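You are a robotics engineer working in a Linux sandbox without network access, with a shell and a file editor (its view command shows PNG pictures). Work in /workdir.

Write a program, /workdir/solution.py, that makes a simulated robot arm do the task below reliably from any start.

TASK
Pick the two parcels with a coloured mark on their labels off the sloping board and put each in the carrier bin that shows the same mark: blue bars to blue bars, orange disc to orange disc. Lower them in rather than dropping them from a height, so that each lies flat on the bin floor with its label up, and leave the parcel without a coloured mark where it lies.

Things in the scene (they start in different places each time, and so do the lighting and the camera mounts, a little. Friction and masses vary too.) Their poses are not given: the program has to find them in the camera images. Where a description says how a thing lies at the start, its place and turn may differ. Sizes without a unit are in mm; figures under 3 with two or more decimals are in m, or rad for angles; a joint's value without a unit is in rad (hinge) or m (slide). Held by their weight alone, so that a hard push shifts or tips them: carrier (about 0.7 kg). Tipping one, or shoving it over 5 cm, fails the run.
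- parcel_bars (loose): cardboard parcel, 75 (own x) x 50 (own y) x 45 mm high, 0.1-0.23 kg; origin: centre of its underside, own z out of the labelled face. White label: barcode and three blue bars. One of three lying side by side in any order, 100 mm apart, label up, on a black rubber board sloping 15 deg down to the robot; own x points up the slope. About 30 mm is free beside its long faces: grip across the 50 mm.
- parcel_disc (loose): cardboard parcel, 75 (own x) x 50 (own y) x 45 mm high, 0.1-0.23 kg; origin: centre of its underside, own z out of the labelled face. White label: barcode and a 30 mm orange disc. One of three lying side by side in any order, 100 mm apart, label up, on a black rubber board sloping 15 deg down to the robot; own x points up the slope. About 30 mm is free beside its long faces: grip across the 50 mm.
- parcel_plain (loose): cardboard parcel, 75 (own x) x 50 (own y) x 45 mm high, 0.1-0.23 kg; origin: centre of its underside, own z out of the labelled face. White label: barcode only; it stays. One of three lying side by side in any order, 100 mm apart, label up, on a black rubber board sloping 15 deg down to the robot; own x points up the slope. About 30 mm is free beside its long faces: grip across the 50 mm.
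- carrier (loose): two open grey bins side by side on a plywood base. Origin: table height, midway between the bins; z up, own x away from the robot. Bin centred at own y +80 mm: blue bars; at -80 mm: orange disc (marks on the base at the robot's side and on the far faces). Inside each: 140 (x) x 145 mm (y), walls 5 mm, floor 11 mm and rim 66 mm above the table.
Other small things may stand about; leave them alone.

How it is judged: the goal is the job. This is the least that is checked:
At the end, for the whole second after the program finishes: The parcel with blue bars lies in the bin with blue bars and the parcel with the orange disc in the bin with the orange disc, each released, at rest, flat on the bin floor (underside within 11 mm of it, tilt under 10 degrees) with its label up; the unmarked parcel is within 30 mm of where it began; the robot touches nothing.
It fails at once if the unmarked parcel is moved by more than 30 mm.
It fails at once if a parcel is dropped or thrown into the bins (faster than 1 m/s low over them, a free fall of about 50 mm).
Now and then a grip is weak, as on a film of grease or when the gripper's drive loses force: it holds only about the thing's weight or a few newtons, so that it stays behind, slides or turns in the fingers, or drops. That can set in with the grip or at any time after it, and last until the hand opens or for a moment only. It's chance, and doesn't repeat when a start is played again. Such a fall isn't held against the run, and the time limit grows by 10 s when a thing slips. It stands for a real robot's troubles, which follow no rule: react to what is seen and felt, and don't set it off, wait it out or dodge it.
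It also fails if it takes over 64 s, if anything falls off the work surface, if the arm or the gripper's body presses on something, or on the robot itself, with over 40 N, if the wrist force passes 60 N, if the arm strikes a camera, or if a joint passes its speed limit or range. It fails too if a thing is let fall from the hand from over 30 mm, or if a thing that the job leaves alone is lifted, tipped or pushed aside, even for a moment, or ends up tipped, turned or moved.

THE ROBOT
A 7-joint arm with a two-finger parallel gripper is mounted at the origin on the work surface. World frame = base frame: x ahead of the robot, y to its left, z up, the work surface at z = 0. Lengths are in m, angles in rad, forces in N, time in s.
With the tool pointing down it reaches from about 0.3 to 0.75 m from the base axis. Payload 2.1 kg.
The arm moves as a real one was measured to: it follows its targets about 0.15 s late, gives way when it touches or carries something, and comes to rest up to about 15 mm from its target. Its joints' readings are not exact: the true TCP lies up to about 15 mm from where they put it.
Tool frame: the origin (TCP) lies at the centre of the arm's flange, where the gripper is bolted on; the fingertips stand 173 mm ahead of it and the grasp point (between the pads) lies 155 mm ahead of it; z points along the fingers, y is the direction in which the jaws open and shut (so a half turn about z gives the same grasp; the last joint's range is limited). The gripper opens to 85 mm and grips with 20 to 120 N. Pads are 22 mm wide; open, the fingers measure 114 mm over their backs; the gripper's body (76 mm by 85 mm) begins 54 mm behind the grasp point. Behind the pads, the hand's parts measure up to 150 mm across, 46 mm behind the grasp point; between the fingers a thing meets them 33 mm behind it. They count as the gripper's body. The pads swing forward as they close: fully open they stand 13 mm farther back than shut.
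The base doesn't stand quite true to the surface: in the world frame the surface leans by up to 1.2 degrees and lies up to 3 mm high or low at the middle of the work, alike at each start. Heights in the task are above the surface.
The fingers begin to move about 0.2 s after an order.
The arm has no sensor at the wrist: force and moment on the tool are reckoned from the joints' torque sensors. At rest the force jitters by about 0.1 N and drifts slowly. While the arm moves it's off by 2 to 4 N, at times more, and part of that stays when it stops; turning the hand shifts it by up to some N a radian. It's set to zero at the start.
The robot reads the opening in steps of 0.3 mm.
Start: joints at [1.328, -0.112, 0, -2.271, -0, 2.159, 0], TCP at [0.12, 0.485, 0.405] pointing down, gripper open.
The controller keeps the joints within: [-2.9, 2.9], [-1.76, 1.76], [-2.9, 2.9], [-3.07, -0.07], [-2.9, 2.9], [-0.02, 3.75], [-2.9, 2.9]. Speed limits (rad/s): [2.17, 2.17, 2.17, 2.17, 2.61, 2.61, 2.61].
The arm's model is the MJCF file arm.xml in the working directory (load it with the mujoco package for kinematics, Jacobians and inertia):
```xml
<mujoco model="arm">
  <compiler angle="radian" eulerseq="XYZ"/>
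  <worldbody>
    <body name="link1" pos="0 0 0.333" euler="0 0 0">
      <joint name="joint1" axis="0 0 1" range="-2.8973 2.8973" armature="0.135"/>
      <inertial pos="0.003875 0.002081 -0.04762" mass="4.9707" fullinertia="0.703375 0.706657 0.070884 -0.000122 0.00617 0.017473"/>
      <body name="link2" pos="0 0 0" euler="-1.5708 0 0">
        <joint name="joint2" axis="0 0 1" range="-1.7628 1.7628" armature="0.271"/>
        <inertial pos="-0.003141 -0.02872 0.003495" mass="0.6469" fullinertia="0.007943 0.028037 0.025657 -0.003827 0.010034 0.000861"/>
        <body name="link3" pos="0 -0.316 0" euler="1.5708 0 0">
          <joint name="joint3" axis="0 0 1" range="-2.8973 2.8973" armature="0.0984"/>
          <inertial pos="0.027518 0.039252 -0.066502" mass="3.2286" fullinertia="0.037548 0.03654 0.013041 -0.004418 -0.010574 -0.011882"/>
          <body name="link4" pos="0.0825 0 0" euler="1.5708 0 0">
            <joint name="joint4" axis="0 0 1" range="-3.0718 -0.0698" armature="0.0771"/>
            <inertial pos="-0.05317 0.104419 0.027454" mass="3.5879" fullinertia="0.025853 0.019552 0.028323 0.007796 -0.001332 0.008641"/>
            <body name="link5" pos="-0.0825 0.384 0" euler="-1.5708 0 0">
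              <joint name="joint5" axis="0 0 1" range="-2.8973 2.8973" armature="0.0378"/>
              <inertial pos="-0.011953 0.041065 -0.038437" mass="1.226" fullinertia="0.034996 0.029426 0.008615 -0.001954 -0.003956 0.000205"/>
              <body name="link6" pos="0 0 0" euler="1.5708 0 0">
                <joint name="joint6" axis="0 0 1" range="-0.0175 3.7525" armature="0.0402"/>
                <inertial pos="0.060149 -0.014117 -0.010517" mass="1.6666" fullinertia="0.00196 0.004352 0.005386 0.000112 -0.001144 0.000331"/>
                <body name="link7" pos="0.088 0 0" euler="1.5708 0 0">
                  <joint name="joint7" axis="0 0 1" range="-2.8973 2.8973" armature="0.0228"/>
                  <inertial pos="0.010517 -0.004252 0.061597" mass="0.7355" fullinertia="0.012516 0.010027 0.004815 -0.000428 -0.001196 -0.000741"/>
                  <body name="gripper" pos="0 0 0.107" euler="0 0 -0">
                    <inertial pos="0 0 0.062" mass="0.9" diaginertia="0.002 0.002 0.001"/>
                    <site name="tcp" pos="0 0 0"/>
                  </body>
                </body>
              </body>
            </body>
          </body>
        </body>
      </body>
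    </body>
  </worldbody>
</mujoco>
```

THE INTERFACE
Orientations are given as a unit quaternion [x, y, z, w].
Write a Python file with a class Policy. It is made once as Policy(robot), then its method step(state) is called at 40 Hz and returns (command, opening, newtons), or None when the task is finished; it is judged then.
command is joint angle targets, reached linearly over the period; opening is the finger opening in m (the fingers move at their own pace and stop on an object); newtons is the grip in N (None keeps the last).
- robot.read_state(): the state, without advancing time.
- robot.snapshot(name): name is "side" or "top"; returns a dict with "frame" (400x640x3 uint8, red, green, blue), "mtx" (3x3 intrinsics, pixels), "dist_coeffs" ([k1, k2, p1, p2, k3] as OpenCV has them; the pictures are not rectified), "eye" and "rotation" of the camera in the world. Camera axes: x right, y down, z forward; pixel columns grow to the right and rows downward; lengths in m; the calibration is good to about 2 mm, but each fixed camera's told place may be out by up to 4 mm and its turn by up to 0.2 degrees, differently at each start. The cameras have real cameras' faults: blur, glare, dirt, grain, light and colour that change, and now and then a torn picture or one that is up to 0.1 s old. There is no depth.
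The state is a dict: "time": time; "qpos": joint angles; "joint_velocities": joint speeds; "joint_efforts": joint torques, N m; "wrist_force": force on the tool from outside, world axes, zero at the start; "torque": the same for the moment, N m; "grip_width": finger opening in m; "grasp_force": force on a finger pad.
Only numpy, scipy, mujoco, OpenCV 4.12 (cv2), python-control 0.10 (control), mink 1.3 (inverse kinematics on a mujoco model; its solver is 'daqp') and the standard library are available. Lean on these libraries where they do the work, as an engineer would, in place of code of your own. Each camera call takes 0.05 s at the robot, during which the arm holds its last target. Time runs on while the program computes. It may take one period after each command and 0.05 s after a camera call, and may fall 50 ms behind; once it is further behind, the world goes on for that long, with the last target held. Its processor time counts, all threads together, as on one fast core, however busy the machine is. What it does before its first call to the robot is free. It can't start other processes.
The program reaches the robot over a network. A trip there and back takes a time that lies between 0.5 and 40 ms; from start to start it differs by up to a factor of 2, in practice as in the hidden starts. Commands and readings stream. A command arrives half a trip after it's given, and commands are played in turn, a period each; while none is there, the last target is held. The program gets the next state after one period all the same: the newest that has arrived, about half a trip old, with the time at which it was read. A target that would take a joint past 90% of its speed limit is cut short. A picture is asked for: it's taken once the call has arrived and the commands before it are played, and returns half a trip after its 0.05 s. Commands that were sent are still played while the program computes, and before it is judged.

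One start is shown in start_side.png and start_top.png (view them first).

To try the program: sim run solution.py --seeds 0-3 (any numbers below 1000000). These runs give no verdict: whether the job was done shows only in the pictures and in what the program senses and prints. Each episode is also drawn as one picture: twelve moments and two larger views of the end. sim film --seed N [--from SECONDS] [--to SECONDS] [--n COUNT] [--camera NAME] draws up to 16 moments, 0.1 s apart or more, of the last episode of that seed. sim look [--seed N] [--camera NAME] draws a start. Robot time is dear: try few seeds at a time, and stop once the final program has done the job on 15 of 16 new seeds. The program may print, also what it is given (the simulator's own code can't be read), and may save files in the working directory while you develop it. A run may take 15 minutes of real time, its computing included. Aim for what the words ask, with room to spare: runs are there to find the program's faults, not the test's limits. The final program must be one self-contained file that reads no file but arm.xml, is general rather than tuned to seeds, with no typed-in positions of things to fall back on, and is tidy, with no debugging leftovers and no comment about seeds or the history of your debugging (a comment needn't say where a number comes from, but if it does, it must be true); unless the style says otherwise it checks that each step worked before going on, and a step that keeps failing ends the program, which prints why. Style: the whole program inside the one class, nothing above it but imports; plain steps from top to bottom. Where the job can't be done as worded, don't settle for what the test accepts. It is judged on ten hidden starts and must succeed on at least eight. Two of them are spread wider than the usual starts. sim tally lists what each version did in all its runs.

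View /workdir/start_side.png

View /workdir/start_top.png

```bash
cd /workdir; ls -la; sim --help; nproc; python -V
```

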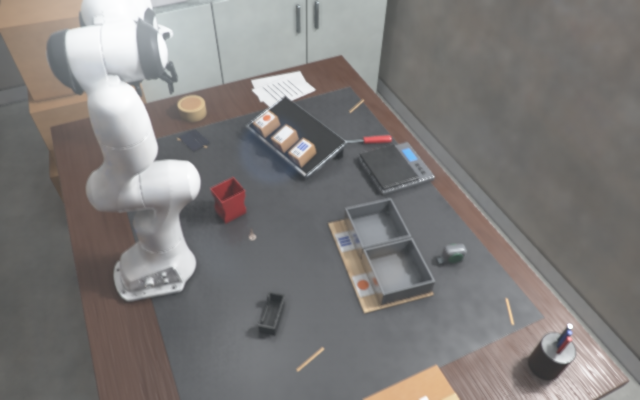

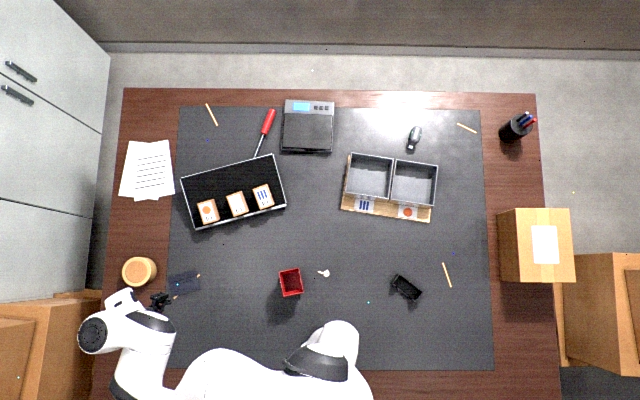

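```text
total 672
drwxr-xr-x  3 agent agent   4096 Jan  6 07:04 .
drwxr-xr-x 23 root  root    4096 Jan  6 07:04 ..
-rw-r--r--  1 agent agent   2530 Jan  1  1970 arm.xml
drwxr-xr-x  2 agent agent   4096 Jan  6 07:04 pics
-rw-r--r--  1 agent agent 244968 Jan  1  1970 start_side.png
-rw-r--r--  1 agent agent 424177 Jan  1  1970 start_top.png
usage: sim [-h] {run,look,film,tally} ...

positional arguments:
  {run,look,film,tally}

options:
  -h, --help            show this help message and exit
4
Python 3.13.15
```

```bash
cd /workdir; sim run --help; sim look --help; sim film --help; sim tally; ls pics; python -c "
import cv2
a=cv2.imread('start_top.png');b=cv2.imread('start_side.png')
cv2.imwrite('/tmp/a.png',np.vstack([cv2.resize(a[130:250,160:460],None,fx=5,fy=5,interpolation=cv2.INTER_CUBIC),cv2.resize(b[85:325,190:490],None,fx=5,fy=5,interpolation=cv2.INTER_CUBIC)])) if (np:=__import__('numpy')) else 0" 2>&1 | tail -1; python -c "
import cv2,numpy as np
a=cv2.imread('start_top.png');b=cv2.imread('start_side.png')
cv2.imwrite('/tmp/a.png',np.vstack([cv2.resize(a[130:250,160:460],None,fx=5,fy=5,interpolation=cv2.INTER_CUBIC),cv2.resize(b[85:325,190:490],None,fx=5,fy=5,interpolation=cv2.INTER_CUBIC)]))"; pip list 2>/dev/null
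```

View /tmp/a.png

```text
usage: sim run [-h] [--seeds SEEDS] [--film] program

positional arguments:
  program

options:
  -h, --help     show this help message and exit
  --seeds SEEDS
  --film
usage: sim look [-h] [--seed SEED] [--camera CAMERA]

options:
  -h, --help       show this help message and exit
  --seed SEED
  --camera CAMERA
usage: sim film [-h] [--seed SEED] [--from START] [--to STOP] [--n N]
                [--camera CAMERA]

options:
  -h, --help       show this help message and exit
  --seed SEED
  --from START
  --to STOP
  --n N
  --camera CAMERA
no runs yet
```

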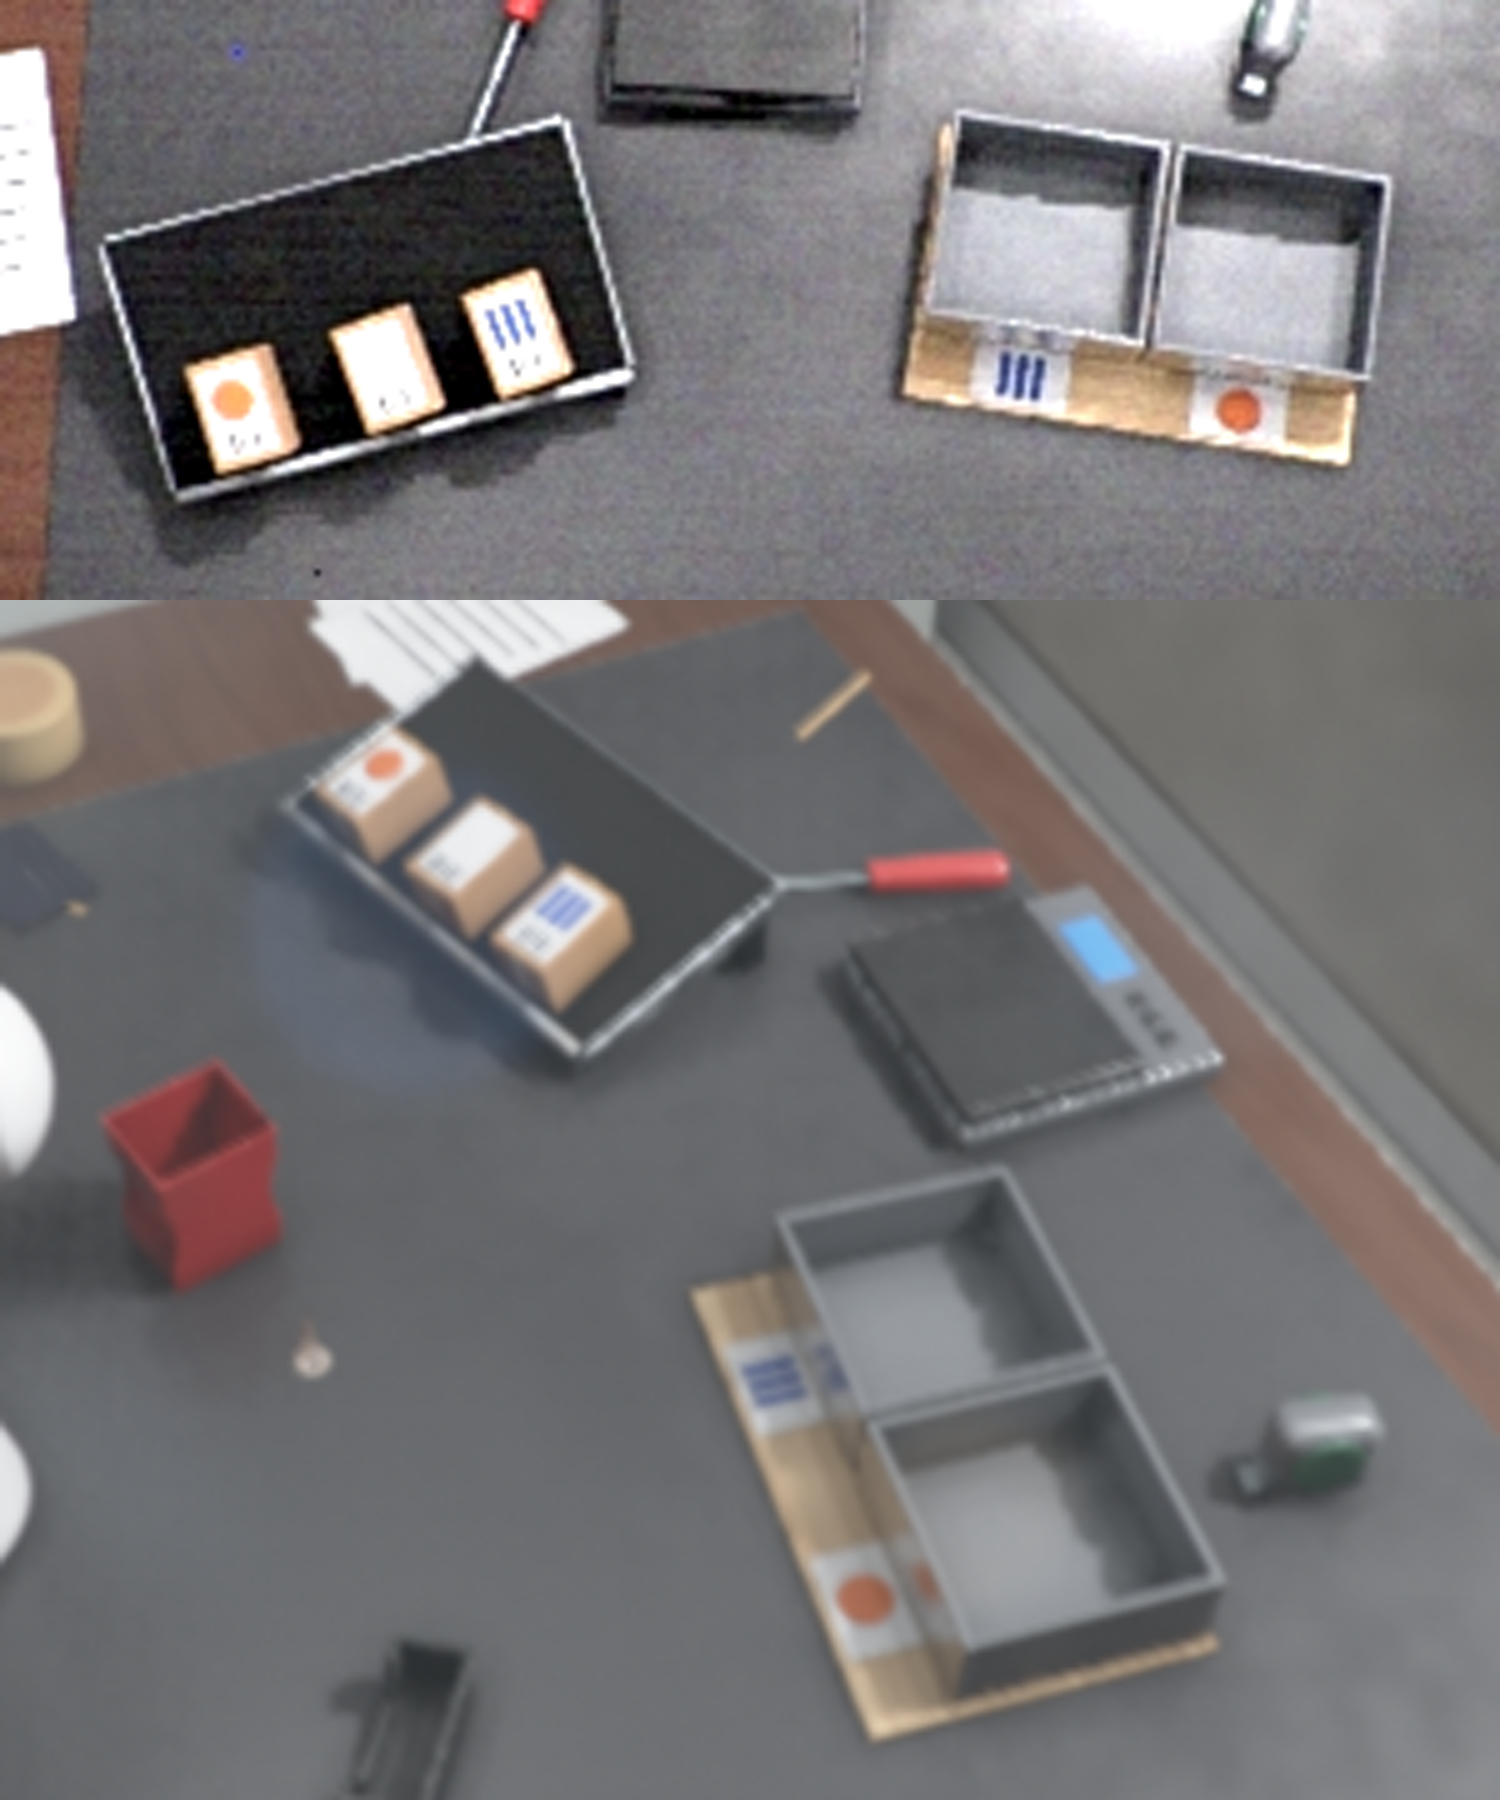

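```bash
cd /workdir; mkdir -p data; cat > grab.py <<'E'
import numpy as np, pickle, os, time
class Policy:
    def __init__(s, robot):
        s.r=robot
    def step(s, st):
        out=[]
        for i in range(4):
            for n in ('top','side'):
                out.append((n,s.r.snapshot(n)))
        k=len(os.listdir('/workdir/data'))
        pickle.dump((st,out),open('/workdir/data/g%d.pkl'%time.time_ns(),'wb'))
        print(st, s.r.read_state()['time'])
        for n,o in out[:2]: print(n,{a:b for a,b in o.items() if a!='frame'})
        return None
E
time sim run grab.py --seeds 0-1; ls data pics; sim look --seed 2; sim look --seed 2 --camera foo
```

```text
seed 0: ran (1.82 s)
  peaks (forces smoothed over 0.04 s; joint_speed as a share of its limit): {'wrist_N': 0.04, 'joint_speed': 0.0}
  printed:
    {'time': 0.0, 'qpos': array([ 1.32799060e+00, -1.08175555e-01,  1.73803939e-05, -2.27031150e+00,
           -1.35623037e-07,  2.15916277e+00,  1.70610075e-05]), 'joint_velocities': array([-0.00203906, -0.0008819 , -0.001791  , -0.0003864 ,  0.00072672,
            0.0030184 ,  0.00032136]), 'joint_efforts': array([  0.45309255, -26.80609113,   0.40882089,  22.86830774,
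             0.58245827,   2.53671587,  -0.0517398 ]), 'wrist_force': array([0., 0., 0.]), 'torque': array([-0.00377467, -0.00244159, -0.0056777 ]), 'grasp_force': 0.0, 'grip_width': 0.08526399999999999} 0.5083
    top {'mtx': array([[391.65,   0.  , 327.07],
           [  0.  , 391.16, 201.83],
           [  0.  ,   0.  ,   1.  ]]), 'dist_coeffs': array([-0.05285,  0.06207,  0.00023,  0.00036, -0.02104]), 'eye': array([0.24531969, 0.01421533, 1.39530568]), 'rotation': array([-0.70240271,  0.70580057, -0.06958072,  0.06028693])}
    side {'mtx': array([[509.64444444,   0.        , 318.7       ],
           [  0.        , 509.28888889, 203.67777778],
           [  0.        ,   0.        ,   1.        ]]), 'dist_coeffs': array([0., 0., 0., 0., 0.]), 'eye': array([-1.04872078e-03, -9.07100880e-01,  1.20187461e+00]), 'rotation': array([ 0.90852237, -0.21546002,  0.0956625 , -0.34498226])}
seed 1: ran (1.83 s)
  peaks (forces smoothed over 0.04 s; joint_speed as a share of its limit): {'wrist_N': 0.04, 'joint_speed': 0.0}
  printed:
    {'time': 0.0, 'qpos': array([ 1.32800165e+00, -1.08165433e-01,  1.97812120e-06, -2.27032250e+00,
            2.98425903e-06,  2.15919198e+00, -4.76887930e-06]), 'joint_velocities': array([-0.00175182, -0.00015242,  0.00195657,  0.00131289,  0.00097329,
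            0.00152741,  0.00088411]), 'joint_efforts': array([  0.45366838, -26.80180635,   0.41088074,  22.87340829,
             0.5862751 ,   2.53836153,  -0.05180689]), 'wrist_force': array([0., 0., 0.]), 'torque': array([ 0.00560281, -0.01281896,  0.00379262]), 'grasp_force': 0.0, 'grip_width': 0.08526399999999999} 0.525
    top {'mtx': array([[391.65,   0.  , 327.07],
           [  0.  , 391.16, 201.83],
           [  0.  ,   0.  ,   1.  ]]), 'dist_coeffs': array([-0.05285,  0.06207,  0.00023,  0.00036, -0.02104]), 'eye': array([0.22994425, 0.02428989, 1.41760732]), 'rotation': array([-0.69706611,  0.71063363, -0.07066114,  0.06407559])}
    side {'mtx': array([[509.64444444,   0.        , 318.7       ],
           [  0.        , 509.28888889, 203.67777778],
           [  0.        ,   0.        ,   1.        ]]), 'dist_coeffs': array([0., 0., 0., 0., 0.]), 'eye': array([-0.00175284, -0.89240296,  1.21587636]), 'rotation': array([ 0.90588595, -0.23216467,  0.08834792, -0.34302312])}
2 run
data:
g1799219102517200140.pkl
g1799219102632393953.pkl

pics:
picture: /workdir/pics/look_1.png

real	0m3.698s
user	0m0.021s
sys	0m0.003s
refused: cameras: side, top
```

```bash
cd /workdir; sed -i '/print(/d;/for n,o in out/d' grab.py; sim run grab.py --seeds 2-15 | grep -v peaks | tr '\n' ' '; ls pics; cat > /tmp/m.py <<'E'
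import glob,pickle,cv2,numpy as np
fs=sorted(glob.glob('/workdir/data/g*.pkl'))
T=[];S=[]
for f in fs:
    st,o=pickle.load(open(f,'rb'))
    T.append(o[0][1]['frame'][40:330,120:520,::-1]);S.append(o[1][1]['frame'][50:380,150:550,::-1])
for n,L in (('t',T),('s',S)):
    cv2.imwrite('/tmp/%s.png'%n,np.vstack([np.hstack(L[i:i+4]) for i in range(0,16,4)]))
E
python /tmp/m.py
```

View /tmp/t.png

View /tmp/s.png

```text
seed 2: ran (1.85 s) seed 3: ran (1.89 s) seed 4: ran (1.83 s) seed 5: ran (1.81 s) seed 6: ran (1.83 s) seed 7: ran (1.82 s) seed 8: ran (1.86 s) seed 9: ran (1.82 s) seed 10: ran (1.83 s) seed 11: ran (1.86 s) seed 12: ran (1.87 s) seed 13: ran (1.89 s) seed 14: ran (1.89 s) seed 15: ran (1.83 s) 14 run look_1.png
```

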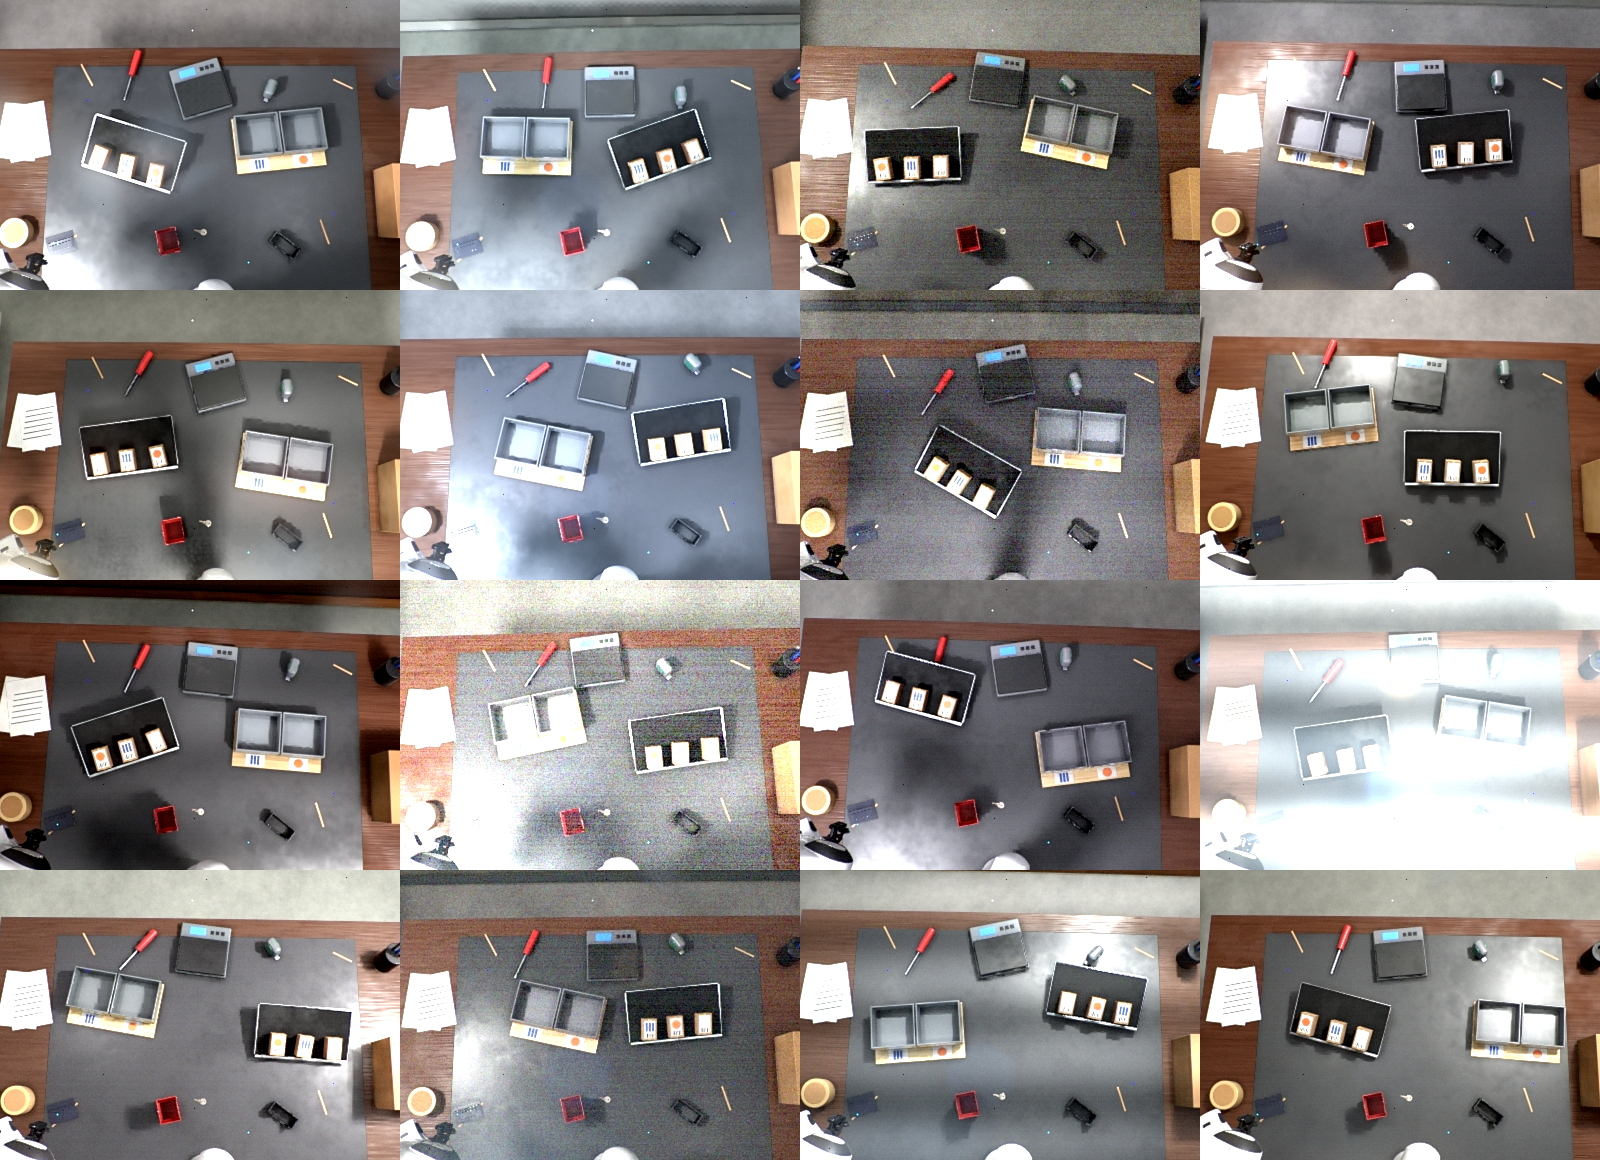

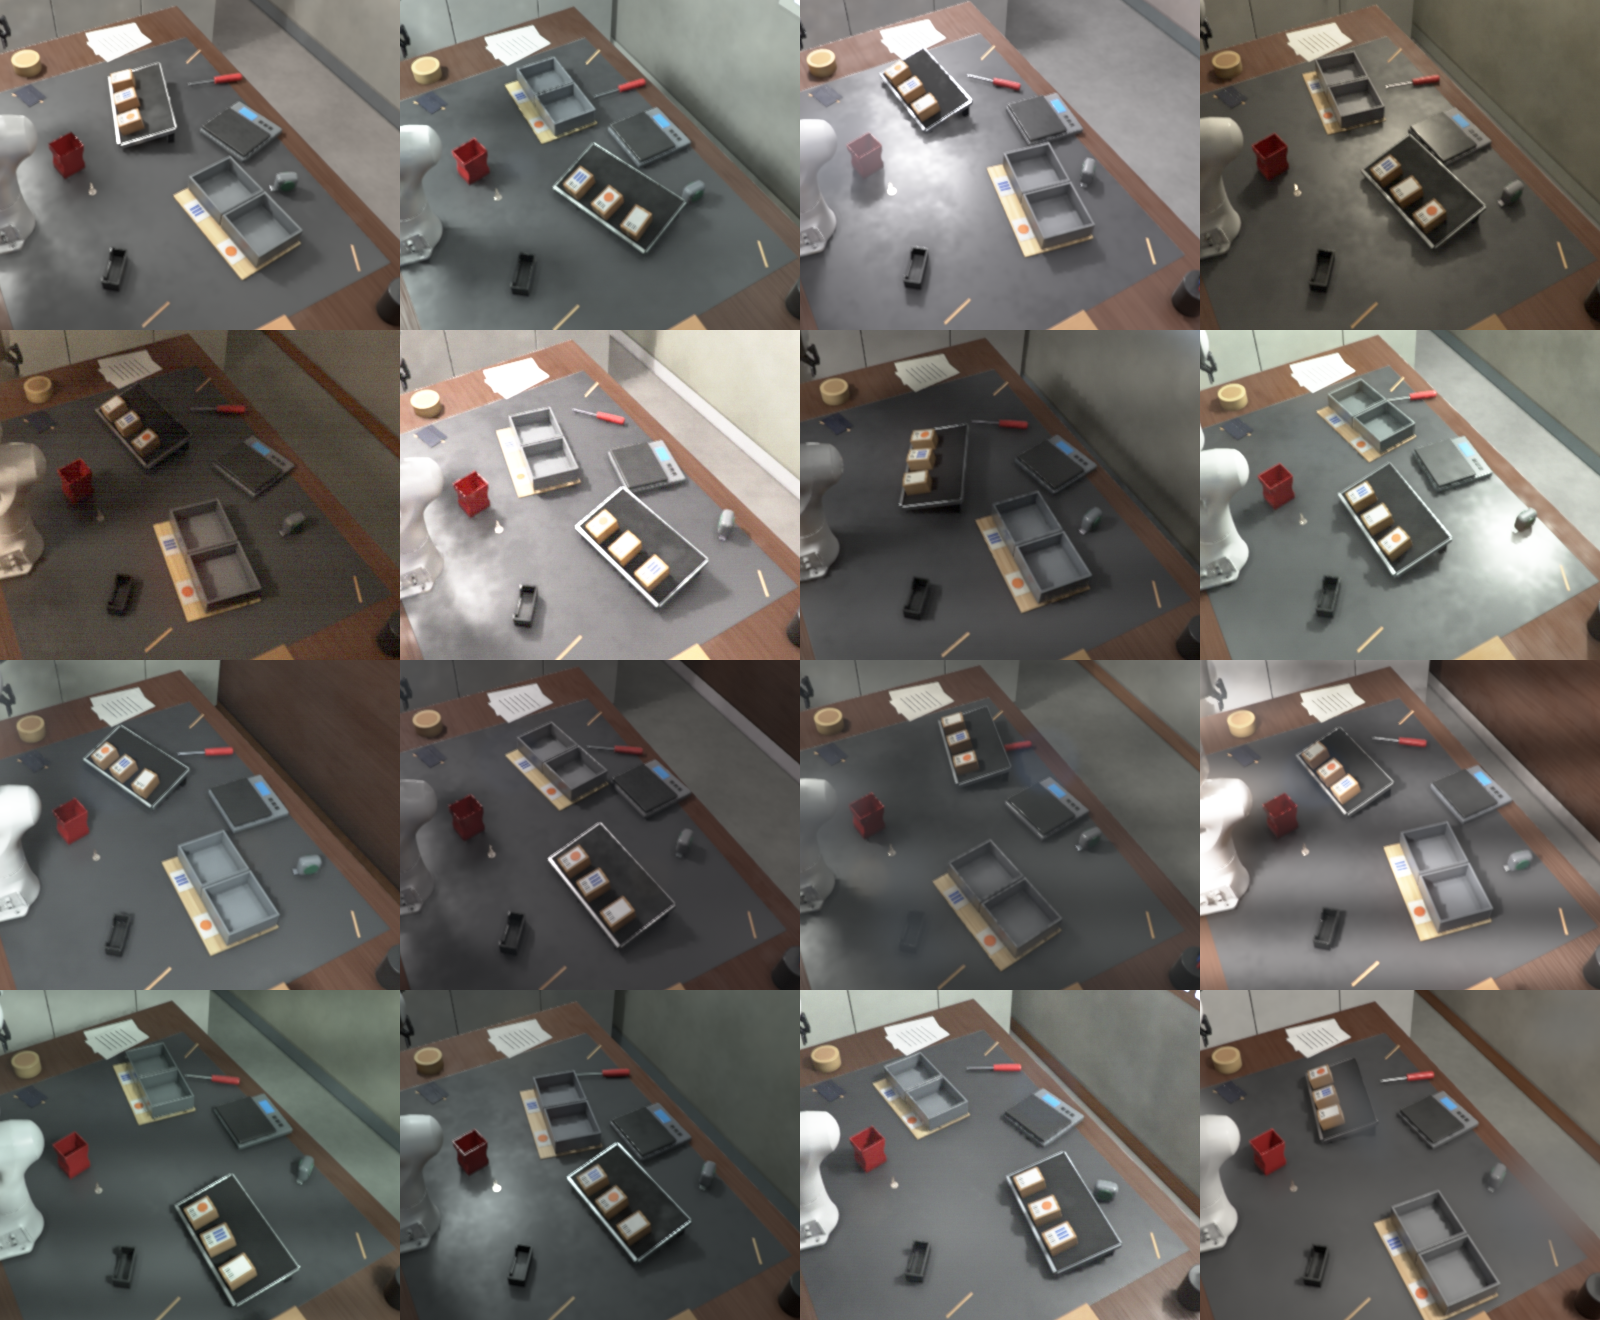

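```bash
cd /workdir; cat > /tmp/m.py <<'E'
import glob,pickle,cv2,numpy as np
fs=sorted(glob.glob('/workdir/data/g*.pkl'))
R=[]
for k in (5,9,11,4):
    st,o=pickle.load(open(fs[k],'rb'))
    R.append(np.hstack([x['frame'][40:330,120:520,::-1] for n,x in o if n=='top']))
cv2.imwrite('/tmp/t.png',np.vstack(R))
for f in fs:
    st,o=pickle.load(open(f,'rb'))
    print([int(x['frame'].mean()) for n,x in o], o[0][1]['eye'].round(3),o[1][1]['eye'].round(3))
E
python /tmp/m.py
```

View /tmp/t.png

```text
[118, 122, 118, 122, 118, 122, 118, 103] [0.245 0.014 1.395] [-1.000e-03 -9.070e-01  1.202e+00]
[157, 130, 157, 130, 156, 101, 157, 130] [0.23  0.024 1.418] [-0.002 -0.892  1.216]
[105, 135, 104, 108, 104, 108, 106, 108] [0.24  0.042 1.421] [-0.006 -0.889  1.237]
[105, 80, 104, 80, 104, 85, 106, 72] [0.253 0.025 1.422] [-0.021 -0.885  1.201]
[136, 79, 136, 85, 136, 84, 141, 85] [0.231 0.012 1.422] [ 0.014 -0.919  1.231]
[156, 179, 157, 168, 157, 168, 157, 204] [0.239 0.037 1.409] [-0.018 -0.895  1.22 ]
[133, 88, 133, 89, 136, 107, 132, 71] [0.267 0.01  1.411] [-0.    -0.908  1.214]
[125, 140, 125, 143, 125, 175, 125, 140] [0.227 0.016 1.401] [-0.019 -0.912  1.221]
[90, 100, 87, 98, 87, 103, 87, 107] [0.261 0.034 1.412] [ 0.014 -0.904  1.239]
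[181, 69, 184, 158, 181, 106, 180, 148] [0.238 0.023 1.421] [ 0.012 -0.891  1.225]
[116, 92, 116, 91, 117, 93, 116, 91] [0.265 0.017 1.428] [ 0.016 -0.89   1.24 ]
[229, 125, 228, 124, 227, 104, 227, 123] [0.237 0.017 1.428] [ 0.004 -0.909  1.242]
[155, 96, 153, 66, 154, 148, 149, 98] [0.25  0.031 1.411] [-0.018 -0.889  1.232]
[107, 73, 104, 73, 104, 56, 104, 73] [0.263 0.021 1.423] [-0.015 -0.9    1.23 ]
[139, 128, 140, 87, 143, 101, 142, 109] [0.26  0.023 1.415] [-0.01 -0.91  1.22]
[134, 101, 132, 40, 130, 96, 132, 101] [0.235 0.029 1.421] [-0.007 -0.896  1.231]
```

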